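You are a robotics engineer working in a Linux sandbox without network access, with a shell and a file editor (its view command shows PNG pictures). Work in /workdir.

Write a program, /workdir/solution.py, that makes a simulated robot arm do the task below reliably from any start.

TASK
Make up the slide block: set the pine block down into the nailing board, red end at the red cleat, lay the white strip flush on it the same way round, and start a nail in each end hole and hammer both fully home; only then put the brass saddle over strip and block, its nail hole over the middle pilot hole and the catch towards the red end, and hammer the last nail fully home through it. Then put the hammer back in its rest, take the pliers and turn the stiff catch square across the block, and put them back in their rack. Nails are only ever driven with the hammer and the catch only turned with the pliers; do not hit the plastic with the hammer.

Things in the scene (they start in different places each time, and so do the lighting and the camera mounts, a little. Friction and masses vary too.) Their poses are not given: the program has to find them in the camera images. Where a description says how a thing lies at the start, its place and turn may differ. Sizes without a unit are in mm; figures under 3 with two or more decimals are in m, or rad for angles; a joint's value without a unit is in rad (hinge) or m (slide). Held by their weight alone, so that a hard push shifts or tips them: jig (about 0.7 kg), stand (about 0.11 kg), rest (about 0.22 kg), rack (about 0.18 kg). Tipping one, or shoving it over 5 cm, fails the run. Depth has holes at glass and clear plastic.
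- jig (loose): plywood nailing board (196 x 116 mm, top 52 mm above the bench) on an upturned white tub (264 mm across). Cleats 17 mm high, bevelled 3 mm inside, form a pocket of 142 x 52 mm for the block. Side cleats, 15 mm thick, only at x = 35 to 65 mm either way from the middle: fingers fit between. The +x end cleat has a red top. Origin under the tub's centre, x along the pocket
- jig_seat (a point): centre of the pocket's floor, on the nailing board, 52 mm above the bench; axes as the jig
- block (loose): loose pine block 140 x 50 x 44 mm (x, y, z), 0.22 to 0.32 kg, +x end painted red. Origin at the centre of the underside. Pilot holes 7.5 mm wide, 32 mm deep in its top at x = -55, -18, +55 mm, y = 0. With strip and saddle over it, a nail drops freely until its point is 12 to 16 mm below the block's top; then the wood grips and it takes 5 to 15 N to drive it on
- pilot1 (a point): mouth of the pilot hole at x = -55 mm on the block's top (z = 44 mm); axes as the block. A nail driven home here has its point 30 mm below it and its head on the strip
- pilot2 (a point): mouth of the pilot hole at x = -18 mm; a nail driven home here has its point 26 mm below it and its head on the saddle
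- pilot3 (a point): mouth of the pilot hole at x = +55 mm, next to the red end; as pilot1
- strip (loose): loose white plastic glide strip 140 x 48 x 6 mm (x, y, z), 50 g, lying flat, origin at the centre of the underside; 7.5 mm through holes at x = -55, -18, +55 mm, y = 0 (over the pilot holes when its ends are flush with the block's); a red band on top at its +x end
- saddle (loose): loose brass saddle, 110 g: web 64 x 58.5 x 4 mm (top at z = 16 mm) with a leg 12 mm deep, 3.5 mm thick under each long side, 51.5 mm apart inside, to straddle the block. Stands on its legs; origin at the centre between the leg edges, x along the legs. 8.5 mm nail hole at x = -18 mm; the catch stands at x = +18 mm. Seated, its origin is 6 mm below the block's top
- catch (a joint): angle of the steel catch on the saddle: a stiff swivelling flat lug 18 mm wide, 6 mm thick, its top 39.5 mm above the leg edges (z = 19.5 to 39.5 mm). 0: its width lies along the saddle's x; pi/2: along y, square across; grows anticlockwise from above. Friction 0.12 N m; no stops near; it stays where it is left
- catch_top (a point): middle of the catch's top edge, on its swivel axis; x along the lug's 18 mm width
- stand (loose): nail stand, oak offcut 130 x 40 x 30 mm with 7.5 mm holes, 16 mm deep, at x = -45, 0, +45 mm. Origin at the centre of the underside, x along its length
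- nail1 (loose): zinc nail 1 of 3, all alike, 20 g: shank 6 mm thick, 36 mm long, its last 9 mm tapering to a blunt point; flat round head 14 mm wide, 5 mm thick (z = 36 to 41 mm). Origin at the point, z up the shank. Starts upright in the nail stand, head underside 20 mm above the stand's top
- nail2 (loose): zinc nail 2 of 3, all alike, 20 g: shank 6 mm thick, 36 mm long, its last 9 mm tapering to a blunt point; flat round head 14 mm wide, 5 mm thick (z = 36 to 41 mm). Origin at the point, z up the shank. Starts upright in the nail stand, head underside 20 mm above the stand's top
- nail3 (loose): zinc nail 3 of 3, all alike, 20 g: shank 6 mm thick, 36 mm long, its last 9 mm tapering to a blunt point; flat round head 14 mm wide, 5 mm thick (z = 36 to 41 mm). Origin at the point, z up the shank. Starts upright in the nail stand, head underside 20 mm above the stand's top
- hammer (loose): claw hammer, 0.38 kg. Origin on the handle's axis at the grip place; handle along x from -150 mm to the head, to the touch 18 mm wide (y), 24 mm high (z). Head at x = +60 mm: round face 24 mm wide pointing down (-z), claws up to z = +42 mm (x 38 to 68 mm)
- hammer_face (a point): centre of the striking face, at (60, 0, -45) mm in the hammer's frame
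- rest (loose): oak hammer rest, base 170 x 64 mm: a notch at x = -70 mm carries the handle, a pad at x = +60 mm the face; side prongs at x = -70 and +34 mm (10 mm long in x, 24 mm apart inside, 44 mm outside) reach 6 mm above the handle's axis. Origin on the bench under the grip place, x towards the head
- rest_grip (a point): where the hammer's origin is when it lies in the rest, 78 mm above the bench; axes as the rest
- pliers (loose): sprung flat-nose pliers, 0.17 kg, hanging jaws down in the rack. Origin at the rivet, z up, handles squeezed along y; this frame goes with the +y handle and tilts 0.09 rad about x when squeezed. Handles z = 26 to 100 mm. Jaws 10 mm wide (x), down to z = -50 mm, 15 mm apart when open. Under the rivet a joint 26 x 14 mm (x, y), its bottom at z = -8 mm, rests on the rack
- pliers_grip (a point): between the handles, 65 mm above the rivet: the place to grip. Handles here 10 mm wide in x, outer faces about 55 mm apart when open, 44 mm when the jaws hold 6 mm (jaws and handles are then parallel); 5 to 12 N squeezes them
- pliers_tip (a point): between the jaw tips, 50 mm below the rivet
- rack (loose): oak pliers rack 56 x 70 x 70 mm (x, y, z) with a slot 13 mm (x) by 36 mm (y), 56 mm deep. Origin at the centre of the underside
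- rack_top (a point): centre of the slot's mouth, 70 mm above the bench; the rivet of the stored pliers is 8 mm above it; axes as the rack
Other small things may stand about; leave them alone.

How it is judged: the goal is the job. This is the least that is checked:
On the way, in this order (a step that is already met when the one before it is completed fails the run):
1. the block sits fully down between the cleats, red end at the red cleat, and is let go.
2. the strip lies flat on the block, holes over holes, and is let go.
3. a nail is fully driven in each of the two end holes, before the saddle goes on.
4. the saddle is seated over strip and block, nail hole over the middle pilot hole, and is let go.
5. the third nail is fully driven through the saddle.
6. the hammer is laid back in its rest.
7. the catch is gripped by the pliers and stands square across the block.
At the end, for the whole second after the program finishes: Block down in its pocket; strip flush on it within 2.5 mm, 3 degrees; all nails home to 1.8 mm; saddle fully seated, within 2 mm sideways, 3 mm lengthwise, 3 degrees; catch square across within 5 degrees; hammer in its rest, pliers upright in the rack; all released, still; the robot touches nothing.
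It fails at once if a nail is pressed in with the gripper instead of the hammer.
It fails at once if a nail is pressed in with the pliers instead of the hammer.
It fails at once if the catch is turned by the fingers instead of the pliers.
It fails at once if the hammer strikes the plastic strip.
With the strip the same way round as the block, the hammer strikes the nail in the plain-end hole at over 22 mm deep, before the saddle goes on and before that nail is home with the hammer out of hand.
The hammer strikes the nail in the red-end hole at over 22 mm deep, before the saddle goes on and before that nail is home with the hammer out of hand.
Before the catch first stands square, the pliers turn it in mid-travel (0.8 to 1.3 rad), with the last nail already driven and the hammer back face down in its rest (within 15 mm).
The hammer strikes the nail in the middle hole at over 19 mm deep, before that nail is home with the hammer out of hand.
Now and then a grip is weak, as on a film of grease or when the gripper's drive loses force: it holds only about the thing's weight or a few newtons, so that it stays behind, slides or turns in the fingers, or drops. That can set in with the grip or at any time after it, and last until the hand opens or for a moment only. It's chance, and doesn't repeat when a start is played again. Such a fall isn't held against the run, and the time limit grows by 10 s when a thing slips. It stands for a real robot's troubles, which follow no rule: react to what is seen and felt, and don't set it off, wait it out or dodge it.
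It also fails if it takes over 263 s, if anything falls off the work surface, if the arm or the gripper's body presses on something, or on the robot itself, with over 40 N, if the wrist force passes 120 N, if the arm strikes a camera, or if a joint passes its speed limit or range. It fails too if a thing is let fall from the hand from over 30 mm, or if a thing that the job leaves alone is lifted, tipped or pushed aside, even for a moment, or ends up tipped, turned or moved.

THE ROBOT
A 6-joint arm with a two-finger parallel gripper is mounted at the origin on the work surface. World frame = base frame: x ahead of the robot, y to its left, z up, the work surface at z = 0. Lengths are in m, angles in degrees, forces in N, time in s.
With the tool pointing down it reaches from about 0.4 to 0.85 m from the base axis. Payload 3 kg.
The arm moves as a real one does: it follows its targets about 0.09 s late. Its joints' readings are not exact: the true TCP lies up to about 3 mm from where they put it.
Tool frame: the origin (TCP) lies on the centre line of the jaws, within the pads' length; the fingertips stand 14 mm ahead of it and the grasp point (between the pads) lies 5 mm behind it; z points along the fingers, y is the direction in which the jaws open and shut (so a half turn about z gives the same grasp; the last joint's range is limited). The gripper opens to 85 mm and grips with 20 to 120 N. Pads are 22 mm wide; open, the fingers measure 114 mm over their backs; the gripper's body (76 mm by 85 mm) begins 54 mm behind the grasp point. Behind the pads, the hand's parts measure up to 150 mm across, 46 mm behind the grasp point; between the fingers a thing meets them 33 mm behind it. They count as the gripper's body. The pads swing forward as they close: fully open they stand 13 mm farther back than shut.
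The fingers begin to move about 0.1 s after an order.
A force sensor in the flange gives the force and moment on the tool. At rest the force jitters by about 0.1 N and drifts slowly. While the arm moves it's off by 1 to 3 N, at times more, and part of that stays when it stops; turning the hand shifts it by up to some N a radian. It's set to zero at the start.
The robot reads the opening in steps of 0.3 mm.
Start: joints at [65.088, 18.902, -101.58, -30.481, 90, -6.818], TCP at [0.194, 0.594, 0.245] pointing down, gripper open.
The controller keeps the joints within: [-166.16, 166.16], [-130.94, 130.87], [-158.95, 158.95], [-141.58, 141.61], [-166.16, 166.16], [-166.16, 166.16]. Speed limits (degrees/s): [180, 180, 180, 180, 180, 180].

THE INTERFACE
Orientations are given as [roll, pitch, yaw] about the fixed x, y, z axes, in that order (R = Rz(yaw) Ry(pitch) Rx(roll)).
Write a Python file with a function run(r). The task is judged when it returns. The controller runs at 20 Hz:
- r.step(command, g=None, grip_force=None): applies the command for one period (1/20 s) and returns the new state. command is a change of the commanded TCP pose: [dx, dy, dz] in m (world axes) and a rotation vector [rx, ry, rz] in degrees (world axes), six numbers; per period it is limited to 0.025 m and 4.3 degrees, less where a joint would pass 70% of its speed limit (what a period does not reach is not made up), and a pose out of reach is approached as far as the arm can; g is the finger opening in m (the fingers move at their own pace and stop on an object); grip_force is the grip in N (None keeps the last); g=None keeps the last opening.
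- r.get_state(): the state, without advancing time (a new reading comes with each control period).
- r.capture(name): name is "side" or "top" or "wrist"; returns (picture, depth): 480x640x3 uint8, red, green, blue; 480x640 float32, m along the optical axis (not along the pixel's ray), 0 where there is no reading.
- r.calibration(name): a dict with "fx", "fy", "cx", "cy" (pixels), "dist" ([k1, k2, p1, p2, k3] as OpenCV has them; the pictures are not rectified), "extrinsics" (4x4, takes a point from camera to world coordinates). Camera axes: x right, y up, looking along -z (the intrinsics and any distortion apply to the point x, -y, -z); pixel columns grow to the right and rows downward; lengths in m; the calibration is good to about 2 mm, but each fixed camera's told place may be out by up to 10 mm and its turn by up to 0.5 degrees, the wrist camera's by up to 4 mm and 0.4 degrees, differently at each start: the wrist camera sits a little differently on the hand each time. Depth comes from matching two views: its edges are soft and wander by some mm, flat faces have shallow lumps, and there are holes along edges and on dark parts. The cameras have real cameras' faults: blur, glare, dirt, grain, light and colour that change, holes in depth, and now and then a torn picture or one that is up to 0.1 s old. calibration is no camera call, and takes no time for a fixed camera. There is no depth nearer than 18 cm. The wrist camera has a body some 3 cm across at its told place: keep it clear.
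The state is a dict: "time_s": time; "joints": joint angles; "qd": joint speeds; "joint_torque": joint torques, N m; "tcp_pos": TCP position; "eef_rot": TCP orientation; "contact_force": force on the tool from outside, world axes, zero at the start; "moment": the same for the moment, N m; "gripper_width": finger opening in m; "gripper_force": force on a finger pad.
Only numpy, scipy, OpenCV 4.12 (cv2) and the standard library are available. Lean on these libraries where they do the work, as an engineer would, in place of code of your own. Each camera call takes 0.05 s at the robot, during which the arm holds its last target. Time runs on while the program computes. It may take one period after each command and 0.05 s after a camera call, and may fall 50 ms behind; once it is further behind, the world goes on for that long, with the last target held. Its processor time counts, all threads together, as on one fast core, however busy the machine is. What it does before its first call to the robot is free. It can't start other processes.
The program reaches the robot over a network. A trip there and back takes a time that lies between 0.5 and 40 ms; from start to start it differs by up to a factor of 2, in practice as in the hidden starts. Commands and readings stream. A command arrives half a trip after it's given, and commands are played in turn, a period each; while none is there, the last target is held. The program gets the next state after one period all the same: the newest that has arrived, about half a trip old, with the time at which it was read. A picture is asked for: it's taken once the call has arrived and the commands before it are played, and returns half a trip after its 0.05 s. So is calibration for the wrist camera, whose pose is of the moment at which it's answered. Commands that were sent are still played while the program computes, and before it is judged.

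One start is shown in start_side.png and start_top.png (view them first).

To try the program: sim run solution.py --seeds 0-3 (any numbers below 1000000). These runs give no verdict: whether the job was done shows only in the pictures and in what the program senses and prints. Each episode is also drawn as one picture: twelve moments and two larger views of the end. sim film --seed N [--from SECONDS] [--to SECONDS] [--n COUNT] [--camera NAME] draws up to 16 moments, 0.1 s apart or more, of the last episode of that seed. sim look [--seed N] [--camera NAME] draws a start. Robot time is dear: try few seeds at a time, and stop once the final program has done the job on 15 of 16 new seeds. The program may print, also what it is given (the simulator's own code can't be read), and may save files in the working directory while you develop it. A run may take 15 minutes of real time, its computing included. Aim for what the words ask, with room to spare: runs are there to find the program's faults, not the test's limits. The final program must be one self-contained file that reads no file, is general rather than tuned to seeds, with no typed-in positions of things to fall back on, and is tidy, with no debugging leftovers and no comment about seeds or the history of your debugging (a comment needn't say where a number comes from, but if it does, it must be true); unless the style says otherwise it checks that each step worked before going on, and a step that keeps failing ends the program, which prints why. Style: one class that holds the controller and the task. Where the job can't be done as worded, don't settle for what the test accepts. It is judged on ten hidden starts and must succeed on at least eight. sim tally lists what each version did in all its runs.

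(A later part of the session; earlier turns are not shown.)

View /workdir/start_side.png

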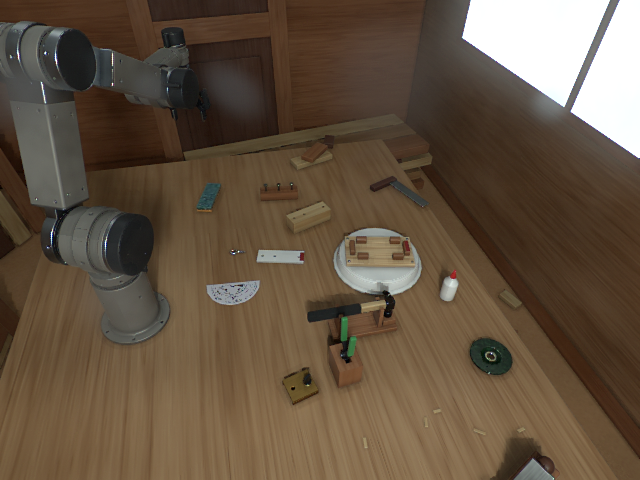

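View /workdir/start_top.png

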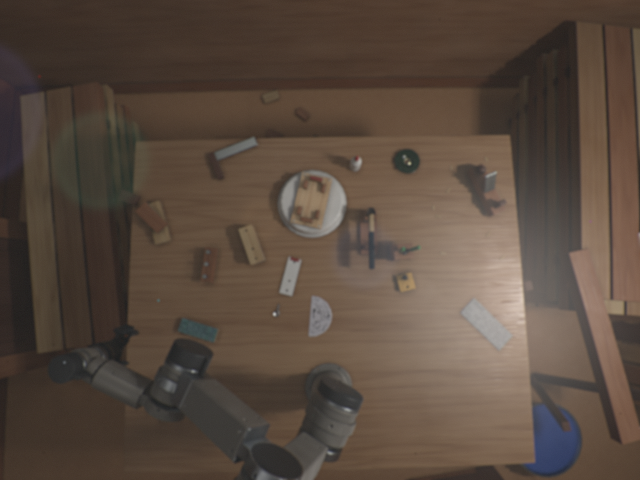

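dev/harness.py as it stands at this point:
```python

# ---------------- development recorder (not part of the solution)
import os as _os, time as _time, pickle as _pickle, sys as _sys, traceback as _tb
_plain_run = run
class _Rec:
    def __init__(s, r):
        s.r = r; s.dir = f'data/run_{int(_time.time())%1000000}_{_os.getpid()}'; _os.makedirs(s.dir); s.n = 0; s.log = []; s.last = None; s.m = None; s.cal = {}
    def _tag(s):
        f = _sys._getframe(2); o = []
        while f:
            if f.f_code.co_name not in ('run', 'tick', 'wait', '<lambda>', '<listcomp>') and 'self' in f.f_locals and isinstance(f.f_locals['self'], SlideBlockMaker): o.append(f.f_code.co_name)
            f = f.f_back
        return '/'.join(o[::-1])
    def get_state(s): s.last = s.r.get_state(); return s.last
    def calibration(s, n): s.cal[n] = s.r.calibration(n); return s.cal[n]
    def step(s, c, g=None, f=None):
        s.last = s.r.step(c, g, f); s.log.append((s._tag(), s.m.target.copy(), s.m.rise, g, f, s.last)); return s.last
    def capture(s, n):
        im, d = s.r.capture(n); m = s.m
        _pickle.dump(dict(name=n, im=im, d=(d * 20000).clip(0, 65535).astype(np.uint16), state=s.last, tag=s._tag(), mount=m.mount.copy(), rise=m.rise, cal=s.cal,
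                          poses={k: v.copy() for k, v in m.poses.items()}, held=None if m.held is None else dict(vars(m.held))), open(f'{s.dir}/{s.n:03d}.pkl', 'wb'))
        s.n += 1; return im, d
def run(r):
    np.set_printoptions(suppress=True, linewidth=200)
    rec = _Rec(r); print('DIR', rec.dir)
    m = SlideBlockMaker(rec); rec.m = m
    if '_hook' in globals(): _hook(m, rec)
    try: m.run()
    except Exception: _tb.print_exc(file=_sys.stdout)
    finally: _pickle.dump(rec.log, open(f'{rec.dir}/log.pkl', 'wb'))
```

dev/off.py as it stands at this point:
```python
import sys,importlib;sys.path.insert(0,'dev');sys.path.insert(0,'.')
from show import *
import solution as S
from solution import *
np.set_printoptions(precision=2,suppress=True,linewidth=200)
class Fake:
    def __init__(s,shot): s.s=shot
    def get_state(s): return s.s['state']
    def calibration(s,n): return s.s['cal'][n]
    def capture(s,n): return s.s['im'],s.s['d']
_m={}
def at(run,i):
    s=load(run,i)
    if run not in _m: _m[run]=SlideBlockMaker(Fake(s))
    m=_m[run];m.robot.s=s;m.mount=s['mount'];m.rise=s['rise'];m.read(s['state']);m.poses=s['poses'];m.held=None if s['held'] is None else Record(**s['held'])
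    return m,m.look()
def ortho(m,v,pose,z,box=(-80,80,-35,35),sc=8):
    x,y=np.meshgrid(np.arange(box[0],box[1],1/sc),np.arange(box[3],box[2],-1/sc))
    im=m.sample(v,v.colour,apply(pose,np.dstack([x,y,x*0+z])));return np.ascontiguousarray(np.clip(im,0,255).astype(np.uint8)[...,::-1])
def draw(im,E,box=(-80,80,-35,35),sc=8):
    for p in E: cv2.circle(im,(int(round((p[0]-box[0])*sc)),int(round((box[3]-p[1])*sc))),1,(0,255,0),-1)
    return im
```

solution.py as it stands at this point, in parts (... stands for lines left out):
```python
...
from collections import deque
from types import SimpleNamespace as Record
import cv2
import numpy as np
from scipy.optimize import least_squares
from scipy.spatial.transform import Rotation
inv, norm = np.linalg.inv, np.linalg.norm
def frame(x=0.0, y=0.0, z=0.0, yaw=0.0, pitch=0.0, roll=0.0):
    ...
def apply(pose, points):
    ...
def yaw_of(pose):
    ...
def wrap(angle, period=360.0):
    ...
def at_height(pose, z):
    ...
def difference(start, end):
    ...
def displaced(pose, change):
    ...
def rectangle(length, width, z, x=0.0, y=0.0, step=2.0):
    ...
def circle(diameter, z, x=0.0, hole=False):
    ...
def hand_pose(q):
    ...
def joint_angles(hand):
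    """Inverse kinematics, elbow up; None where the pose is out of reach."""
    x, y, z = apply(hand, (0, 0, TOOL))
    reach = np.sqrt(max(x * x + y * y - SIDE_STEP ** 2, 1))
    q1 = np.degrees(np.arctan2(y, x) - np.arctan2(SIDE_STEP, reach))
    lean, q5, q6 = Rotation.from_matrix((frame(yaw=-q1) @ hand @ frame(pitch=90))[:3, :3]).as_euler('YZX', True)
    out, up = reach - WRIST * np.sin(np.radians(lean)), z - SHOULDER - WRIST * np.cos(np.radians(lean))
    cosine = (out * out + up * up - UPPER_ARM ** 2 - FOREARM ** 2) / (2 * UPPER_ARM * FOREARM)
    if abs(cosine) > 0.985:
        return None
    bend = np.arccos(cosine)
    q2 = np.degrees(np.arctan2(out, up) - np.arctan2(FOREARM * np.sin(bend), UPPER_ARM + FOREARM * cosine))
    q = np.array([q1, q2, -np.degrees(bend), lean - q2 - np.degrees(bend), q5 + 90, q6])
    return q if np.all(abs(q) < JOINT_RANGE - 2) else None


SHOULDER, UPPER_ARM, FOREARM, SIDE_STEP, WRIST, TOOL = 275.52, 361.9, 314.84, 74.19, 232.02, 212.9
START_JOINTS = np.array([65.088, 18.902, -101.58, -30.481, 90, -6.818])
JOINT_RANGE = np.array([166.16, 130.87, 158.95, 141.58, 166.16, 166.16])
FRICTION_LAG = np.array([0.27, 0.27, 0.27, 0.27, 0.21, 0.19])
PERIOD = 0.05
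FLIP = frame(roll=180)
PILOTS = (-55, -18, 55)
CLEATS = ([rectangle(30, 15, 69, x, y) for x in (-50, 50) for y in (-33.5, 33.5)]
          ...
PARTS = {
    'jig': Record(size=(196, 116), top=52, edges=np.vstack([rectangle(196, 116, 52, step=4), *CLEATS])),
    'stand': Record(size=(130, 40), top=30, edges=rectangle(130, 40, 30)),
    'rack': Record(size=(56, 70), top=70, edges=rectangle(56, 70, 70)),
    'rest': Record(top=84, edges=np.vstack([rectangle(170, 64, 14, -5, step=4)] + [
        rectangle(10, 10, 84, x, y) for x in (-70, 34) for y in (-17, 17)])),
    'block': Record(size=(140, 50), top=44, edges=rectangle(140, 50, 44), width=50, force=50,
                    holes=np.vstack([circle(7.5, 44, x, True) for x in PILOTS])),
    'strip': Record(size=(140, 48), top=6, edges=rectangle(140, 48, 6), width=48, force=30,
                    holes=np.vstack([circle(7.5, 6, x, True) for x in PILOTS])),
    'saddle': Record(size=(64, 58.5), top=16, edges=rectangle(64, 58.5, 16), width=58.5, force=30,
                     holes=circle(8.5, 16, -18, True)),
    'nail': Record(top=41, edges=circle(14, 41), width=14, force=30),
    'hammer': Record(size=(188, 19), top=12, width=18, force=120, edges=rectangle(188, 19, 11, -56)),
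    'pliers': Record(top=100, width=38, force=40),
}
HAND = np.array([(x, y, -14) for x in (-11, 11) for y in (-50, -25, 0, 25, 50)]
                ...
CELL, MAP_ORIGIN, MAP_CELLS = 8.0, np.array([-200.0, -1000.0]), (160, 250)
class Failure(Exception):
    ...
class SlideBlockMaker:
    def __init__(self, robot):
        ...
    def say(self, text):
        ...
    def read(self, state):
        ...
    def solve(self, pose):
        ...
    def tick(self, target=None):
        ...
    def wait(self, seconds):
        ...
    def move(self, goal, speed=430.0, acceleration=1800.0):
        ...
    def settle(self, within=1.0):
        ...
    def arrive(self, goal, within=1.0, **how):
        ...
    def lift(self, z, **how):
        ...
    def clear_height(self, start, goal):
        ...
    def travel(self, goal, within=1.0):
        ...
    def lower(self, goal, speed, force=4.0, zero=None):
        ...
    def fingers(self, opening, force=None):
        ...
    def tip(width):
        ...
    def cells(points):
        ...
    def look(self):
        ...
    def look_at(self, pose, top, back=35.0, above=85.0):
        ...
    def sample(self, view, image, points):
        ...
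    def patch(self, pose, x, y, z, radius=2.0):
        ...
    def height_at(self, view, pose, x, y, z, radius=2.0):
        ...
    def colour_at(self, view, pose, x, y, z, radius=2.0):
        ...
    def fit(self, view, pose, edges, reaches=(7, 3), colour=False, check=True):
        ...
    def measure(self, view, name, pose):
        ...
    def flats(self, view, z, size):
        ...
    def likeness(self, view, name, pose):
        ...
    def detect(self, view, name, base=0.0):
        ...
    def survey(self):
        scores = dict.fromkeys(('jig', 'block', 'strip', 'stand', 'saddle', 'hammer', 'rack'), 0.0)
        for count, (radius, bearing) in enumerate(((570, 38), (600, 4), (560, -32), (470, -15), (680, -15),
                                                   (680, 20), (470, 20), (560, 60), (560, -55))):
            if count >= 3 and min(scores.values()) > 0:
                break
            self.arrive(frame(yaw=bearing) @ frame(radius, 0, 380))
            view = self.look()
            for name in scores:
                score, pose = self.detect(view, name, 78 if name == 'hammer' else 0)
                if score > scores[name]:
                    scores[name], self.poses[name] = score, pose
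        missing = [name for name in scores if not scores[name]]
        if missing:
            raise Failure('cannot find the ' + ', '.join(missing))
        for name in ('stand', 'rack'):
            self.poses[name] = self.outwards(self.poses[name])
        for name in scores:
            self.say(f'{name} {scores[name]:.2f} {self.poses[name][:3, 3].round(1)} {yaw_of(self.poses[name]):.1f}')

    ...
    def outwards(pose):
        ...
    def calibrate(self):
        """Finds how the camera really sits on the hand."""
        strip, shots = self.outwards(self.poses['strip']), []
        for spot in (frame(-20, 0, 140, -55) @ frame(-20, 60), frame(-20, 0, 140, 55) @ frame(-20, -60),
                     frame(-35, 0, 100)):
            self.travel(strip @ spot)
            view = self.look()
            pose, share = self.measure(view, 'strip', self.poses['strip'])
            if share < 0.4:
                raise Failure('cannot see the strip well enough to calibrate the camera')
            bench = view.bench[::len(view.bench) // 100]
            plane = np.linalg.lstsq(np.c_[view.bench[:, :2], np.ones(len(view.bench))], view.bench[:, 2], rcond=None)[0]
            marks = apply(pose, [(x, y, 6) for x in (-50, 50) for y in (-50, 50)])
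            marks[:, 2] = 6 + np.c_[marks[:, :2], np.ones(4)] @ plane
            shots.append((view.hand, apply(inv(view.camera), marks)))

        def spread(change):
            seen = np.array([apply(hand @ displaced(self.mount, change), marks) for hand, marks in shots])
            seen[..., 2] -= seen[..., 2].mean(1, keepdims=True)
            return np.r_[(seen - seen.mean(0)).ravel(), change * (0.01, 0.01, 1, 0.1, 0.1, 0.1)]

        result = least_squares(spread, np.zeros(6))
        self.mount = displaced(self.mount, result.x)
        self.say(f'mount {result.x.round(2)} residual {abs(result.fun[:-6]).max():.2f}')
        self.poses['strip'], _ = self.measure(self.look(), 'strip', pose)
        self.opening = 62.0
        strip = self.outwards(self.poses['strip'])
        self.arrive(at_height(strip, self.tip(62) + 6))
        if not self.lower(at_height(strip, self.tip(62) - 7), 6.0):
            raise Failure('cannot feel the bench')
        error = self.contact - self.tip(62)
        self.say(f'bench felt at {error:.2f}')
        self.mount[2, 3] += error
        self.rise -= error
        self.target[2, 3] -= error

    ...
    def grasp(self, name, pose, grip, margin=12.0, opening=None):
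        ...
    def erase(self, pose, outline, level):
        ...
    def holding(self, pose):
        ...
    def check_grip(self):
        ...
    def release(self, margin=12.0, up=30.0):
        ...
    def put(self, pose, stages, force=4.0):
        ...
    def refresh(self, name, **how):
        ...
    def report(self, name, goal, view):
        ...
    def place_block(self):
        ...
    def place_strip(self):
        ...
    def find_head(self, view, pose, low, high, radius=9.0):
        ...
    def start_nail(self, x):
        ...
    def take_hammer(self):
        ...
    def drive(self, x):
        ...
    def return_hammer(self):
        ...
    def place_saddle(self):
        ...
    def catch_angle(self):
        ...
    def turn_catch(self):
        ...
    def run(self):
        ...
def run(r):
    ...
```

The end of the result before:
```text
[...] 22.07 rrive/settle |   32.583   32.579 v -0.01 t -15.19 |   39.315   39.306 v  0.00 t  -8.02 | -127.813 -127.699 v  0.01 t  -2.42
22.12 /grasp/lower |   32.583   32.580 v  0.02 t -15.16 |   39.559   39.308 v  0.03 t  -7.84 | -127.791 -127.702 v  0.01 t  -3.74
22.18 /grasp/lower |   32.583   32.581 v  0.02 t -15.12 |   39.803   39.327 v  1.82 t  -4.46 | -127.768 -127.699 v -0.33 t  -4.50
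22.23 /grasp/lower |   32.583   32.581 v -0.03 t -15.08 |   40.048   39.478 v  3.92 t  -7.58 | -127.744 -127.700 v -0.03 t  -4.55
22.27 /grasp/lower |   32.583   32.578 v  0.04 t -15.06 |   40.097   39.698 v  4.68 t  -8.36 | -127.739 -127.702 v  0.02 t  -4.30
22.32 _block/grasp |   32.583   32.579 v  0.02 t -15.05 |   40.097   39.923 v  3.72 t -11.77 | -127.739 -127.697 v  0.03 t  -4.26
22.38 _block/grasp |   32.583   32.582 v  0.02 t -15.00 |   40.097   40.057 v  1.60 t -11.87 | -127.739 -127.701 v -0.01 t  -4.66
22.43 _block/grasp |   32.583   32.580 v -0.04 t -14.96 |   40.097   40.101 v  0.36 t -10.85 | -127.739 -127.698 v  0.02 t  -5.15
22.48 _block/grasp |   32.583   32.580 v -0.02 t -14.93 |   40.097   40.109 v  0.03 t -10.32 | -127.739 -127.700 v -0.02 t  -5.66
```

```bash
cd /workdir; cp solution.py dev/v1_solution.py; cat > solution.py <<'E'
"""Makes up the slide block: block, strip, two nails, saddle, third nail, catch.

Lengths are in mm, angles in degrees, forces in N.  Poses are 4x4 matrices.  The "hand" is the
tool frame turned over, so that its z points from the fingertips to the wrist and its x towards
the wrist camera.  Heights count from the bench as the wrist camera sees it.

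Every step looks at what it is about to handle, acts, and checks the result.  A step that goes
wrong raises Mishap and is tried again; whatever was dropped is searched for and picked up.
"""
from collections import deque
from itertools import product
from types import SimpleNamespace as Record

import cv2
import numpy as np
from numpy.linalg import inv, norm
from scipy.optimize import least_squares
from scipy.spatial.transform import Rotation

# ---------------------------------------------------------------------------------- geometry


def frame(x=0.0, y=0.0, z=0.0, yaw=0.0, pitch=0.0, roll=0.0):
    pose = np.eye(4)
    pose[:3, :3] = Rotation.from_euler('xyz', [roll, pitch, yaw], degrees=True).as_matrix()
    pose[:3, 3] = x, y, z
    return pose


def apply(pose, points):
    return np.asarray(points) @ pose[:3, :3].T + pose[:3, 3]


def difference(start, end):
    """Shift and rotation vector, in world axes, from one pose to another."""
    turn = Rotation.from_matrix(end[:3, :3] @ start[:3, :3].T).as_rotvec(degrees=True)
    return np.r_[end[:3, 3] - start[:3, 3], turn]


def displaced(pose, change):
    pose = pose.copy()
    pose[:3, :3] = Rotation.from_rotvec(change[3:], degrees=True).as_matrix() @ pose[:3, :3]
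    pose[:3, 3] += change[:3]
    return pose


def offset(reference, pose):
    """Shift and rotation vector of a pose in the reference's own axes."""
    return difference(np.eye(4), inv(reference) @ pose)


def raised(pose, by):
    pose = pose.copy()
    pose[2, 3] += by
    return pose


def at_height(pose, z):
    return raised(pose, z - pose[2, 3])


def direction(vector):
    return np.degrees(np.arctan2(vector[1], vector[0]))


def tilt_of(pose):
    return np.degrees(np.arccos(np.clip(pose[2, 2], -1, 1)))


def levelled(pose):
    return frame(*pose[:3, 3], direction(pose[:, 0]))


def outwards(pose):
    """The pose or its half turn, whichever has x pointing away from the robot."""
    return pose if pose[:2, 0] @ pose[:2, 3] > 0 else pose @ frame(yaw=180)


def grid(xs, ys, zs):
    return np.stack(np.meshgrid(xs, ys, zs), -1).reshape(-1, 3).astype(float)


def thinned(points, count):
    return points[np.linspace(0, len(points) - 1, min(count, len(points))).astype(int)]


def rectangle(length, width, z, x=0.0, y=0.0, step=2.0):
    """Points on the sides of a level rectangle, each followed by its outward normal."""
    along, across = (np.linspace(2 - s / 2, s / 2 - 2, int(s / step)) for s in (length, width))
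    return np.array([(x + a, y + s * width / 2, z, 0, s, 0) for s in (-1, 1) for a in along]
                    + [(x + s * length / 2, y + a, z, s, 0, 0) for s in (-1, 1) for a in across])


def circle(diameter, z, x=0.0, hole=False):
    angles = np.linspace(0, 2 * np.pi, 24, endpoint=False)
    radial = np.c_[np.cos(angles), np.sin(angles), 0 * angles]
    return np.c_[radial * diameter / 2 + (x, 0, z), -radial if hole else radial]


def solid(*boxes):
    """A union of boxes, each (size, pose, radius of the edges along its z), and points on its skin."""
    sizes, poses, radii = zip(*boxes)
    shape = Record(half=np.array(sizes) / 2, inverse=inv(np.array(poses)), radius=np.array(radii))
    points = np.vstack([apply(pose, grid(*(np.linspace(-s / 2, s / 2, int(s / 2) + 2) for s in size)))
                        for size, pose, _ in boxes])
    shape.skin = np.random.default_rng(0).permutation(points[abs(distance(shape, points) + 0.3) < 0.6])
    shape.centre = (shape.skin.min(0) + shape.skin.max(0)) / 2
    shape.span = norm(np.ptp(shape.skin, axis=0))
    return shape


def distance(shape, points):
    """Signed distance of points from a solid."""
    local = points @ shape.inverse[:, :3, :3].transpose(0, 2, 1) + shape.inverse[:, None, :3, 3]
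    x, y, z = (abs(local) - shape.half[:, None]).transpose(2, 0, 1)

    def corner(a, b):
        return np.hypot(np.maximum(a, 0), np.maximum(b, 0)) + np.minimum(np.maximum(a, b), 0)

    radius = shape.radius[:, None]
    return corner(corner(x + radius, y + radius) - radius, z).min(0)


def pliers_solid(squeeze):
    """The pliers with each half turned this far from where jaws and handles are parallel."""
    half = (((12, 9, 70), frame(0, 17.5, 63), 2), ((10, 8, 30), frame(0, 9, 16, roll=-33), 0),
            ((10, 7, 44), frame(0, -6.5, -28), 0))
    return solid(((16, 16, 26), frame(pitch=90), 8),
                 *((size, frame(yaw=side, roll=squeeze) @ pose, radius)
                   for side in (0, 180) for size, pose, radius in half))


# ------------------------------------------------------------------------------------- robot

SHOULDER, UPPER_ARM, FOREARM, SIDE_STEP, WRIST, TOOL = 275.52, 361.9, 314.84, 74.19, 232.02, 212.9
START_JOINTS = np.array([65.088, 18.902, -101.58, -30.481, 90, -6.818])
JOINT_RANGE = np.array([166.16, 130.87, 158.95, 141.58, 166.16, 166.16])
FRICTION_LAG = np.array([0.27, 0.27, 0.27, 0.27, 0.21, 0.19])  # servo error that just beats friction
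SERVO_TIME = 0.29  # integral time of the joint servos, s
PERIOD = 0.05
WIDE_OPEN = 85.0
FLIP = frame(roll=180)


def wrist_pose(q):
    return (frame(0, 0, SHOULDER, q[0], q[1]) @ frame(0, 0, UPPER_ARM, pitch=-q[2])
            @ frame(0, SIDE_STEP, FOREARM, pitch=q[3]))


def hand_pose(q):
    return wrist_pose(q) @ frame(0, 0, WRIST, q[4] - 90) @ frame(TOOL, pitch=-90) @ frame(yaw=-q[5])


def joint_angles(hand):
    """Inverse kinematics, elbow up; None where the pose is out of reach."""
    x, y, z = apply(hand, (0, 0, TOOL))
    reach = np.sqrt(max(x * x + y * y - SIDE_STEP ** 2, 1))
    q1 = direction((x, y)) - direction((reach, SIDE_STEP))
    turn = (frame(yaw=-q1) @ hand @ frame(pitch=90))[:3, :3]
    lean, q5, q6 = Rotation.from_matrix(turn).as_euler('YZX', degrees=True)
    out = reach - WRIST * np.sin(np.radians(lean))
    up = z - SHOULDER - WRIST * np.cos(np.radians(lean))
    cosine = (out * out + up * up - UPPER_ARM ** 2 - FOREARM ** 2) / (2 * UPPER_ARM * FOREARM)
    if abs(cosine) > 0.985:
        return None
    q3 = -np.degrees(np.arccos(cosine))
    q2 = direction((up, out)) - direction((UPPER_ARM + FOREARM * cosine, FOREARM * np.sqrt(1 - cosine ** 2)))
    q = np.array([q1, q2, q3, lean - q2 + q3, q5 + 90, q6])
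    return q if np.all(abs(q) < JOINT_RANGE - 2) else None


def fingertip(width):
    """How far the fingertips stand ahead of the TCP; they swing on links 57.5 mm long."""
    return np.sqrt(57.5 ** 2 - (width / 2 - 5.5) ** 2) - 43.2


def finger_points(opening, width):
    """The room that the fingers take as they close from the opening to the width."""
    tip, pad = -fingertip(width), opening / 2
    one = np.vstack([grid((-11, -4, 4, 11), np.linspace(width / 2, pad + 8, 6), (tip, tip + 8)),
                     grid((-13, 0, 13), (pad + 15,), (tip + 20,)),
                     grid((-14, 0, 14), (pad + 22, pad + 30), (tip + 44,))])
    return np.vstack([one, one * (1, -1, 1)])


def body_points(hand, q, opening):
    """Points, in the world, around the gripper's body, the camera and the arm's wrist."""
    knuckle = 58 + 0.2 * opening
    around = np.vstack([grid((-18, 0, 18), np.linspace(-knuckle, knuckle, 9), (50, 75)),
                        grid((60, 78, 96), (-20, 0, 20), (110, 145)),
                        *(circle(86 if z < 160 else 104, z)[::2, :3] for z in range(59, 260, 20))])
    link = apply(wrist_pose(q), grid((0,), (0,), np.linspace(0, WRIST, 9)))
    under = np.vstack([link + shift for shift in grid((-40, 0, 40), (-40, 0, 40), (-60,))])
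    return np.vstack([apply(hand, around), under])


# ------------------------------------------------------------------------------------- things

PILOTS = (-55, -18, 55)
POCKET_FLOOR, BLOCK_TOP, NAIL_LENGTH, HEAD = 52, 44, 41, 5
FACE = frame(60, 0, -45)
X_AXIS, Y_AXIS, Z_AXIS = np.eye(3)

# shape: the solid.  size, top, edges, holes: its flat top.  grip, width, force: the usual grasp.
# holds: (jaw axis, width, places) of the grasps that can be used on it however it lies.
# rests: (pitch, roll) in which it can be laid on the bench.
NAIL = Record(
    shape=solid(((14, 14, 5), frame(z=38.5), 7), ((6, 6, 30), frame(z=21), 3), ((4, 4, 6), frame(z=3), 2)),
    top=41, edges=circle(14, 41), grip=frame(z=28 + fingertip(14)), width=14, force=30,
    holds=[(Y_AXIS, 14, [(0, 0, 38.5)])], rests=[(99, 0)])
THINGS = {
    'jig': Record(size=(196, 116), top=52, edges=np.vstack(
        [rectangle(196, 116, 52, step=4), *(rectangle(15, 46, 69, x) for x in (-78.5, 78.5)),
         *(rectangle(30, 15, 69, x, y) for x in (-50, 50) for y in (-33.5, 33.5))])),
    'stand': Record(shape=solid(((130, 40, 30), frame(z=15), 0)),
                    size=(130, 40), top=30, edges=rectangle(130, 40, 30)),
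    'rack': Record(shape=solid(((56, 70, 70), frame(z=35), 0)),
                   size=(56, 70), top=70, edges=rectangle(56, 70, 70)),
    'rest': Record(shape=solid(((170, 64, 14), frame(-5, 0, 7), 0), ((36, 40, 19), frame(60, 0, 23.5), 0),
                               ((10, 44, 52), frame(-70, 0, 40), 0),
                               *(((10, 10, 70), frame(x, y, 49), 0) for x in (-70, 34) for y in (-17, 17)))),
    'block': Record(
        shape=solid(((140, 50, 44), frame(z=22), 0)), size=(140, 50), top=44, edges=rectangle(140, 50, 44),
        holes=np.vstack([circle(7.5, 44, x, True) for x in PILOTS]),
        grip=frame(z=16 + fingertip(50)), width=50, force=50,
        holds=[(axis, width, [(x, 0, 22) for x in (0, -48, 48)]) for axis, width in ((Y_AXIS, 50), (Z_AXIS, 44))],
        rests=[(0, 0), (90, 0), (-90, 0), (0, 90), (0, -90)]),
    'strip': Record(
        shape=solid(((140, 48, 6), frame(z=3), 0)), size=(140, 48), top=6, edges=rectangle(140, 48, 6),
        holes=np.vstack([circle(7.5, 6, x, True) for x in PILOTS]),
        grip=frame(z=1 + fingertip(48)), width=48, force=30,
        holds=[(Y_AXIS, 48, [(x, 0, 4.5) for x in (0, -25, 25, -50, 50)])], rests=[(0, 0)]),
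    'saddle': Record(
        shape=solid(((64, 58.5, 4), frame(z=14), 0), ((20, 20, 3.5), frame(18, 0, 17.75), 10),
                    ((16, 10, 20), frame(18, 0, 29.5), 5), *(((64, 3.5, 12), frame(0, y, 6), 0) for y in (-27.5, 27.5))),
        size=(64, 58.5), top=16, edges=rectangle(64, 58.5, 16), holes=circle(8.5, 16, -18, True),
        grip=frame(z=2 + fingertip(58.5)), width=58.5, force=30,
        holds=[(Y_AXIS, 58.5, [(x, 0, 9) for x in (0, -18, 18)]), (X_AXIS, 64, [(0, y, 14) for y in (0, -18, 18)])],
        rests=[(0, 0), (90, 0), (-90, 0), (0, 90), (0, -90)]),
    'hammer': Record(
        shape=solid(((25, 20, 132), frame(-84, pitch=90), 5), ((22, 18, 68), frame(15, pitch=90), 5),
                    ((24, 23, 28), frame(59.5), 3), ((24, 24, 32), frame(60, 0, -29), 12),
                    ((11, 23, 20), frame(56, 0, 22, pitch=-22), 0), ((7, 24, 20), frame(47, 0, 35, pitch=-55), 0)),
        grip=frame(3), width=18, force=110,
        holds=[(axis, width, [(x, 0, 0) for x in (3, -20, -42)]) for axis, width in ((Y_AXIS, 18), (Z_AXIS, 24))],
        rests=[(0, 90), (0, -90)]),
    'pliers': Record(
        shape=pliers_solid(-5), shut=pliers_solid(3.5), grip=frame(z=70), width=35, spread=62, force=40,
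        holds=[(Y_AXIS, 35, [(0, 0, z) for z in (70, 55)])], rests=[(92, 0), (-92, 0)]),
    'nail 1': NAIL, 'nail 2': NAIL, 'nail 3': NAIL,
}
# For each nail: its hole in the stand, its pilot hole, and the thickness of what it holds down.
NAILS = {'nail 1': (45, 55, 6), 'nail 2': (0, -55, 6), 'nail 3': (-45, -18, 10)}

# Where the wrist camera looks from to find everything: (distance from the base, bearing).
SURVEY = ((560, 38), (580, 4), (540, -32), (450, -15), (680, -15), (680, 20), (450, 25), (540, 60), (540, -55))
CELL, MAP_CORNER, MAP_SHAPE = 3.0, np.array([-100.0, -900.0]), (400, 600)
TRIES = 5


class Mishap(Exception):
    """Something went wrong that another try may put right."""


class SlideBlockMaker:
    def __init__(self, robot):
        cv2.setNumThreads(1)
        self.robot = robot
        self.opening, self.grip_force = WIDE_OPEN, 40.0
        self.rise = 0.0  # true height less reported height
        self.forces = deque(maxlen=3)
        self.read(robot.get_state())
        self.target = hand_pose(START_JOINTS)
        self.sent = self.turned_at = START_JOINTS
        self.plan = deque([START_JOINTS] * 4, maxlen=4)
        self.load, self.kick = np.zeros(6), np.zeros(6)
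        self.lens = self.camera_model('wrist')
        self.mount = inv(self.hand) @ self.lens.pose
        self.ground = np.zeros(MAP_SHAPE, np.float32)  # heights of the jig and of all unknown things
        self.poses, self.homes = {}, {}
        self.astray, self.assembled, self.driven = set(), {'jig'}, set()
        self.held = None
        self.side_depth = robot.capture('side')[1]

    def say(self, text):
        print(f'{self.time:5.1f} s: {text}')

    # ------------------------------------------------------------------------------ controller

    def read(self, state):
        roll, pitch, yaw = state['eef_rot']
        self.hand = raised(frame(*np.array(state['tcp_pos']) * 1000, yaw, pitch, roll) @ FLIP, self.rise)
        self.time = state['time_s']
        self.joints, self.joint_speeds = np.array(state['joints']), np.array(state['qd'])
        self.width = state['gripper_width'] * 1000
        self.forces.append(np.array(state['contact_force']))

    def solve(self, hand):
        return joint_angles(raised(hand, -self.rise))

    def reach(self, hand):
        q = self.solve(hand)
        if q is None:
            raise Mishap(f'the arm cannot reach {hand[:3, 3].round()}')
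        return q

    def beat_friction(self, q):
        """Joint command for q.  A joint sticks until its servo has wound the load on it from one
        side of its friction to the other; a decaying kick does that at once."""
        self.plan.append(q)
        error = self.plan[0] - self.joints
        stuck = abs(self.joint_speeds) < 0.12
        self.load = np.clip(self.load + stuck * error * PERIOD / (FRICTION_LAG * SERVO_TIME), -1, 1)
        moving = abs(q - self.turned_at) > 0.012
        left_off = stuck & (abs(error) > 0.04) & (abs(q - self.plan[0]) < 0.03)
        wanted = np.where(left_off, np.sign(error), np.where(moving, np.sign(q - self.turned_at), self.load))
        self.turned_at = np.where(moving, q, self.turned_at)
        self.kick = self.kick * (1 - PERIOD / SERVO_TIME) + FRICTION_LAG * (wanted - self.load)
        self.load = wanted
        return q + self.kick

    def tick(self, target=None):
        """One control period.  Raises Mishap as soon as the fingers close on nothing."""
        target = self.target if target is None else target
        command = self.beat_friction(self.reach(target))
        step = difference(hand_pose(self.sent), hand_pose(command))
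        self.target, self.sent = target.copy(), command
        self.read(self.robot.step(np.r_[step[:3] / 1000, step[3:]], self.opening / 1000, self.grip_force))
        if self.held and self.width < self.held.width - 5:
            name = self.let_go()
            self.astray.add(name)
            raise Mishap(f'the {name} has slipped out of the fingers')

    def wait(self, seconds):
        for _ in range(round(seconds / PERIOD)):
            self.tick()

    def follow(self, path, speed=450.0, acceleration=1900.0):
        """Runs smoothly along path(0..1), within the limits of the hand's and the joints' speeds."""
        poses = [path(u) for u in np.linspace(0, 1, 7)]
        steps = np.array([difference(a, b) for a, b in zip(poses, poses[1:])])
        way, turn = 6 * norm(steps[:, :3], axis=1).max(), 6 * norm(steps[:, 3:], axis=1).max()
        sweep = 6 * abs(np.diff([self.reach(pose) for pose in poses], axis=0)).max()
        seconds = max(1.5 * way / speed, np.sqrt(6 * way / acceleration),
                      1.5 * turn / 72, np.sqrt(6 * turn / 400), 1.5 * sweep / 100)
        for u in np.linspace(0, 1, int(np.ceil(seconds / PERIOD - 0.5)) + 1)[1:]:
            self.tick(path(u * u * (3 - 2 * u)))

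    def move(self, goal, **pace):
        start, change = self.target, difference(self.target, goal)
        self.follow(lambda u: displaced(start, change * u), **pace)

    def lift(self, by, **pace):
        self.move(raised(self.target, by), **pace)

    def settle(self, within=1.0):
        self.wait(0.1)
        for _ in range(24):
            before = self.hand[:3, 3]
            self.tick()
            if norm(self.hand[:3, 3] - before) < 0.15 and norm(self.hand[:3, 3] - self.target[:3, 3]) < within:
                return

    def feel(self, stages, force=4.0):
        """Goes straight through (pose, speed) stages and stops if it meets something.
        Returns how far short of the last pose that happened, or None."""
        zero, goal = np.mean(self.forces, 0), stages[-1][0]
        ahead = goal[:3, 3] - self.target[:3, 3]
        ahead /= max(norm(ahead), 1e-6)
        way, start = [], self.target
        for pose, speed in stages:
            change = difference(start, pose)
            count = int(np.ceil(norm(change[:3]) / (speed * PERIOD)))
            way += [displaced(start, change * u) for u in np.linspace(0, 1, count + 1)[1:]]
            start = pose
        for pose in way + [goal] * 3:
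            self.tick(pose)
            if (zero - self.forces[-1]) @ ahead > force:
                short = (goal[:3, 3] - self.hand[:3, 3]) @ ahead
                self.tick(displaced(goal, np.r_[-ahead * (short + 0.3), 0, 0, 0]))
                return short
        return None

    def fingers(self, opening, force=None):
        self.opening, self.grip_force = np.clip(opening, 0, WIDE_OPEN), force or self.grip_force
        self.wait(0.2)
        for _ in range(30):
            before = self.width
            self.tick()
            if abs(self.width - before) < 0.4:
                return

    # ------------------------------------------------------------------------------- free room

    @staticmethod
    def cells(points):
        index = np.clip(((points[..., :2] - MAP_CORNER) / CELL).astype(int), 0, np.array(MAP_SHAPE) - 1)
        return index[..., 0], index[..., 1]

    @staticmethod
    def widened(heights, by):
        return cv2.dilate(heights, np.ones((2 * round(by / CELL) + 1,) * 2, np.uint8))

    def stamped(self, heights, without=None):
        for name, pose in self.poses.items():
            if name not in ('jig', without):
                points = apply(pose, THINGS[name].shape.skin)
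                np.maximum.at(heights, self.cells(points), points[:, 2].astype(np.float32))
        return heights

    def skyline(self, without=None):
        """Height map of everything on the bench but this thing, or the one in the hand."""
        return self.stamped(self.ground.copy(), self.held.name if self.held else without)

    def chart(self, views):
        """Enters into the ground map what the views show, leaving out the things that have a model."""
        seen = np.full(MAP_SHAPE, -100, np.float32)
        for view in views:
            heights = cv2.erode(view.height, np.ones((3, 3), np.uint8))
            np.maximum.at(seen, self.cells(view.points[heights > -50]), heights[heights > -50])
        modelled = self.widened(self.stamped(np.zeros(MAP_SHAPE, np.float32)), 9) > 0
        self.ground = np.where((seen > -50) & ~modelled, np.maximum(seen, 0), self.ground)

    def room(self, hand, opening, width, skyline, wide):
        """Least height of the fingers, and of the rest of the hand, above what lies under them."""
        q = self.solve(hand)
        if q is None:
            return -np.inf, -np.inf
        tips, body = apply(hand, finger_points(opening, width)), body_points(hand, q, opening)
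        return np.min(tips[:, 2] - skyline[self.cells(tips)]), np.min(body[:, 2] - wide[self.cells(body)])

    def safe_height(self, start, goal):
        """The lowest height at which the hand, and what it holds, can swing between two poses."""
        z = max(start[2, 3], goal[2, 3])
        first, last = self.reach(at_height(start, z)), self.reach(at_height(goal, z))
        opening = self.width if self.held else max(self.opening, self.width)
        carried = finger_points(opening, min(self.opening, self.width))
        if self.held:
            carried = np.vstack([carried, apply(self.held.pose, self.held.outline)])
        points = []
        for q in np.linspace(first, last, int(abs(last - first).max() / 1.5) + 1):
            hand = raised(hand_pose(q), self.rise)
            points += [apply(hand, carried), body_points(hand, q, opening)]
        points = np.vstack(points)
        return z + 12 + np.max(self.widened(self.skyline(), 9)[self.cells(points)] - points[:, 2])

    def swing_over(self, goal):
        """Rises as far as needed and swings to above the goal."""
        z = self.safe_height(self.target, goal)
        self.lift(max(z - self.target[2, 3], 0))
        first, last = self.reach(self.target), self.reach(at_height(goal, max(z, goal[2, 3])))
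        self.follow(lambda u: raised(hand_pose(first + (last - first) * u), self.rise))

    def travel(self, goal, within=1.0):
        self.swing_over(goal)
        self.move(goal)
        self.settle(within)

    # ---------------------------------------------------------------------------------- seeing

    def camera_model(self, name):
        told = self.robot.calibration(name)
        lens = Record(matrix=np.array([[told['fx'], 0, told['cx']], [0, told['fy'], told['cy']], [0, 0, 1]]),
                      distortion=np.array(told['dist'], float), pose=np.array(told['extrinsics'], float) @ FLIP)
        lens.pose[:3, 3] *= 1000
        pixels = np.dstack(np.meshgrid(np.arange(640.0), np.arange(480.0))).reshape(-1, 1, 2)
        rays = cv2.undistortPoints(pixels, lens.matrix, lens.distortion).reshape(480, 640, 2)
        lens.rays = np.dstack([rays, np.ones((480, 640))]).astype(np.float32)
        return lens

    def look(self):
        """A wrist picture with its points in the world.  With the hand empty, the bench sets the heights."""
        rgb, depth = self.robot.capture('wrist')
        depth = cv2.medianBlur(depth, 3) * 1000
        points = cv2.transform(self.lens.rays * depth[..., None], (self.hand @ self.mount)[:3])
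        bench = points[::4, ::4][(depth[::4, ::4] > 0) & (abs(points[::4, ::4, 2]) < 9)]
        if not self.held and len(bench) > 1500:
            bench = bench[abs(bench[:, 2] - np.percentile(bench[:, 2], 40)) < 2.5]
            level = float(np.median(bench[:, 2]))
            self.shift_heights(-level)
            points[..., 2] -= level
        return Record(colour=cv2.GaussianBlur(cv2.medianBlur(rgb, 3).astype(np.float32), (0, 0), 0.7),
                      depth=depth, points=points, height=np.where(depth > 0, points[..., 2], np.float32(-100)),
                      hand=self.hand, camera=self.hand @ self.mount, bench=bench)

    def shift_heights(self, by):
        self.rise += by
        self.hand, self.target = raised(self.hand, by), raised(self.target, by)

    def look_at(self, pose, above, back=35.0):
        """Looks down, with the hand this far above the pose and behind it."""
        goal = outwards(levelled(pose)) @ frame(-back, 0, above)
        if not self.held:
            self.opening = WIDE_OPEN
        self.travel(at_height(goal, max(goal[2, 3], self.safe_height(goal, goal))))
        return self.look()

    def pixels(self, view, points):
        local = apply(inv(view.camera), np.reshape(points, (-1, 3)))
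        slopes = np.c_[np.clip(local[:, :2] / local[:, 2:], -1, 1), np.ones(len(local))]
        return cv2.projectPoints(slopes, np.zeros(3), np.zeros(3), self.lens.matrix, self.lens.distortion)[0][:, 0]

    def sample(self, view, image, points):
        """What an image of this view holds where the points appear."""
        where = self.pixels(view, points).astype(np.float32).reshape(len(points), -1, 2)
        values = cv2.remap(image, where, None, cv2.INTER_NEAREST if image.ndim == 2 else cv2.INTER_LINEAR,
                           borderValue=-100)
        return values.reshape(points.shape[:-1] + image.shape[2:])

    def spot(self, view, image, pose, x, y, z, radius=2.0):
        """The median of an image over a small square on a thing."""
        steps = np.linspace(-radius, radius, 5)
        return np.median(self.sample(view, image, apply(pose, grid(x + steps, y + steps, (z,)))), 0)

    def edge_offsets(self, view, points, normals, reach, colour):
        """How far along its normal from each point there is a step, and where one was found."""
        steps = np.linspace(-reach, reach, 25)
        if colour:
            profile = self.sample(view, view.colour, points[:, None] + normals[:, None] * steps[:, None])
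            slope = norm(np.gradient(profile, axis=1), axis=2)
            weight = np.maximum(slope - 0.6 * slope.max(1, keepdims=True), 1e-9)
            offsets = weight @ steps / weight.sum(1)
            return offsets, (slope.max(1) > 0.8) & (abs(offsets) < 0.8 * reach)
        level = points[:, 2:] - 3
        wall_seen = np.sum((view.camera[:3, 3] - points) * normals, 1) > 0
        points = points - 3 * wall_seen[:, None] * Z_AXIS
        heights = self.sample(view, view.height, points[:, None] + normals[:, None] * steps[:, None])
        inside = (heights > level) & (heights < level + 11)
        offsets = (inside.sum(1) - len(steps) / 2) * (steps[1] - steps[0])
        return offsets, inside[:, 0] & (heights[:, -1] < level[:, 0])

    def fit_edges(self, view, pose, edges, reaches=(7, 3), colour=False, free=(0, 1, 5)):
        """Moves a flat outline on to the steps in height, or in colour, that the view shows.
        Returns the pose and the share of the outline that lies on a step."""
        free = list(free)
        for reach in reaches:
            normals = edges[:, 3:]
            offsets, found = self.edge_offsets(view, apply(pose, edges[:, :3]), normals @ pose[:3, :3].T,
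                                               reach, colour)
            sight = edges[:, :3] - apply(inv(pose), view.camera[:3, 3])
            gain = normals - np.outer(np.sum(sight * normals, 1) / sight[:, 2], Z_AXIS)
            rows = np.c_[np.c_[gain, np.radians(np.cross(edges[:, :3], gain))][:, free], np.ones(len(edges))][found]
            matrix = np.vstack([rows, np.diag([0.03] * len(free) + [8.0 if 2 in free else 1.5])])
            wanted = np.r_[offsets[found], np.zeros(len(free) + 1)]
            fit = least_squares(lambda x: matrix @ x - wanted, np.zeros(len(free) + 1), lambda x: matrix.copy(),
                                loss='cauchy', f_scale=reach / 6, max_nfev=15)
            change = np.zeros(6)
            change[free] = fit.x[:-1]
            pose = pose @ displaced(np.eye(4), change)
        return pose, np.sum(abs(fit.fun[:len(rows)]) < (0.5 if colour else 1.2)) / len(edges)

    @staticmethod
    def fit_solid(points, shape, pose, free=range(6), scale=1.0, rounds=20):
        """Moves a solid on to points.  Returns the pose and the share of the points on its skin."""
        free, local = list(free), apply(inv(pose), points) - shape.centre

        def moved(x):
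            change = np.zeros(6)
            change[free] = x
            return displaced(np.eye(4), change)

        def gaps(x):
            return np.r_[distance(shape, apply(inv(moved(x)), local) + shape.centre), 0.01 * x]

        fit = least_squares(gaps, np.zeros(len(free)), loss='cauchy', f_scale=scale, max_nfev=rounds, ftol=1e-4)
        return (pose @ frame(*shape.centre) @ moved(fit.x) @ frame(*-shape.centre),
                np.mean(abs(fit.fun[:len(points)]) < 1.5 * scale))

    def track(self, points, shape, pose, free=range(6), reach=12.0, scale=1.0):
        """Fits a solid to those points that lie near where it is thought to be."""
        share = 0.0
        for near, softness in ((reach, 3 * scale), (4 * scale, scale)):
            local = apply(inv(pose), points)
            boxed = points[norm(local - shape.centre, axis=1) < shape.span / 2 + near]
            boxed = thinned(boxed, 6000)
            close = boxed[distance(shape, apply(inv(pose), boxed)) < near]
            if len(close) < 30:
                return pose, 0.0
            pose, share = self.fit_solid(thinned(close, 600), shape, pose, free, softness)
        return pose, share

    def measure(self, view, name, pose, reaches=(7, 3)):
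        """Refines the pose of a level thing: by depth, then, for the three parts, by colour."""
        thing = THINGS[name]
        pose, share = self.fit_edges(view, pose, thing.edges, reaches)
        if hasattr(thing, 'holes'):
            fine, fine_share = self.fit_edges(view, pose, np.vstack([thing.edges, thing.holes]), (2, 1.5), True)
            if fine_share > 0.5 and abs(offset(pose, fine)).max() < 1.2:
                pose = fine
        return pose, share

    def lies_flat(self, view, name, pose):
        """Whether the part's top is at the height that the pose gives it, all over."""
        (length, width), top = THINGS[name].size, THINGS[name].top
        errors = np.array([self.spot(view, view.height, pose, x, y, top) - pose[2, 3] - top
                           for x in (7 - length / 2, 0, length / 2 - 7) for y in (7 - width / 2, width / 2 - 7)])
        errors = errors[errors > -90]
        return len(errors) >= 3 and abs(errors).max() < 1.5

    def marks(self, view, name, pose):
        """Positive if the marks that tell a thing, and which way round it is, are where they belong."""
        def redness(x, z):
            red, green, _ = self.spot(view, view.colour, pose, x, 0, z, 3) + 1
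            return red / green

        def points_near(x, radius, low, high):
            local = apply(inv(pose), view.points[view.height > pose[2, 3] + low])
            return np.sum((norm(local[:, :2] - (x, 0), axis=1) < radius) & (local[:, 2] < high))

        if name == 'jig':
            return redness(80, 69) - redness(-80, 69)
        if name == 'strip':
            return redness(64.5, 6) - redness(-64.5, 6) - 0.15
        if name == 'block':
            shade = [self.spot(view, view.colour, pose, x, 0, 44, 1.5).sum() + 1 for x in (*PILOTS, 18)]
            return 0.85 - max(shade[:3]) / shade[3]
        if name == 'saddle':
            return points_near(18, 10, 20, 43) - 12
        if name == 'stand':
            return min(points_near(x, 9, 48, 60) for x in (-45, 0, 45)) - 8
        return points_near(0, 40, 140, 190) - 30

    @staticmethod
    def blobs(mask, least):
        count, labels, stats, _ = cv2.connectedComponentsWithStats(mask.astype(np.uint8))
        return [labels == label for label in range(1, count) if stats[label, cv2.CC_STAT_AREA] >= least]

    def detect(self, view, name):
        """Finds a thing that stands on the bench by its flat top.  Returns a score and the pose."""
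        thing, found = THINGS[name], [(0.0, None)]
        flat = (abs(cv2.medianBlur(view.height, 5) - thing.top) < 3).astype(np.uint8)
        for blob in self.blobs(cv2.morphologyEx(flat, cv2.MORPH_OPEN, np.ones((7, 7), np.uint8)), 300):
            points = view.points[blob & (abs(view.height - thing.top) < 4)]
            centre, sides, angle = cv2.minAreaRect(points[:, :2].copy())
            for quarter in range(4):
                if np.all(abs(np.roll(sides, quarter) - thing.size) < 8 + 0.03 * np.array(thing.size)):
                    pose, share = self.fit_edges(view, frame(*centre, 0, angle + 90 * quarter), thing.edges)
                    if share > 0.45 and self.marks(view, name, pose) > 0:
                        found.append((share, pose))
        return max(found, key=lambda item: item[0])

    def detect_hammer(self, view):
        """Finds the hammer in its rest by the claws that stand above the level handle."""
        shape, found = THINGS['hammer'].shape, [(0.0, None)]
        level = view.points[abs(view.height - 89) < 3]
        claws = cv2.dilate((abs(view.height - 114) < 9).astype(np.uint8), np.ones((9, 9), np.uint8))
        for blob in self.blobs(claws, 250):
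            head = np.median(view.points[blob & (abs(view.height - 114) < 9)], 0)
            away = level[:, :2] - head[:2]
            away = away[abs(norm(away, axis=1) - 65) < 40]
            if len(away) > 150:
                pose = frame(*head[:2], 78, direction(-np.median(away, 0))) @ frame(-48)
                pose, share = self.track(view.points[view.height > 85], shape, pose, (0, 1, 5), scale=1.5)
                seen = self.sample(view, view.height, apply(pose, grid(range(-60, 30, 3), (0,), (11,))))
                if share > 0.7 and np.mean(abs(seen - 89) < 5) > 0.7:
                    found.append((share, pose))
        return max(found, key=lambda item: item[0])

    def find_head(self, view, hole, low, high):
        """Centre of the top of a nail's head between two heights above a hole, or None."""
        local = apply(inv(hole), view.points[view.height > hole[2, 3] + low])
        local = local[(norm(local[:, :2], axis=1) < 15) & (local[:, 2] < high)]
        if len(local) < 60:
            return None
        local = local[abs(local[:, 2] - np.percentile(local[:, 2], 70)) < 1.8]
        if len(local) < 40:
            return None
        nail = hole @ frame(*local[:, :2].mean(0), np.median(local[:, 2]) - NAIL_LENGTH)
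        nail, share = self.fit_edges(view, nail, NAIL.edges, (3,), free=(0, 1))
        return apply(inv(hole) @ nail, (0, 0, NAIL_LENGTH)) if share > 0.4 else None

    def recognise(self, view, name):
        """Finds a thing, lying any way, among what the view shows above the known scene."""
        shape, skyline = THINGS[name].shape, self.skyline(name)
        new = view.height > self.widened(skyline, 3)[self.cells(view.points)] + 2.8
        new = cv2.morphologyEx(new.astype(np.uint8), cv2.MORPH_OPEN, np.ones((3, 3), np.uint8))
        tries = []
        for blob in self.blobs(cv2.dilate(new, np.ones((9, 9), np.uint8)), 200):
            points = view.points[blob & (new > 0)]
            centre, sides, angle = cv2.minAreaRect(points[:, :2].copy())
            if not 0.25 * shape.span < max(sides) < 1.1 * shape.span + 15:
                continue
            base = frame(*centre, 0, angle + (0 if sides[0] > sides[1] else 90))
            local = apply(inv(base), points)
            slope = np.clip(np.degrees(np.arctan(np.polyfit(local[:, 0], local[:, 2], 1)[0])), -50, 50)
            for pitch, turn in product((0, -slope) if abs(slope) > 10 else (0,), Rotation.create_group('O')):
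                pose = base @ displaced(frame(pitch=pitch), np.zeros(6))
                pose[:3, :3] = pose[:3, :3] @ turn.as_matrix()
                skin = apply(pose, shape.skin[:300])
                low, high = skin.min(0), skin.max(0)
                pose[:3, 3] += np.r_[centre - (low + high)[:2] / 2, np.percentile(points[:, 2], 98) - high[2]]
                tries.append((self.agreement(view, name, pose, points, skyline, 4.0), pose, points))
        best_score, best = 0.45, None
        for _, pose, points in sorted(tries, key=lambda item: -item[0])[:12]:
            for scale in (3.0, 1.0):
                pose, _ = self.fit_solid(thinned(points, 300), shape, pose, scale=scale, rounds=12)
            score = self.agreement(view, name, pose, points, skyline, 1.6)
            if name in ('block', 'strip'):
                sight = view.camera[:3, 3] - pose[:3, 3]
                if pose[:3, 2] @ sight > 0.25 * norm(sight):
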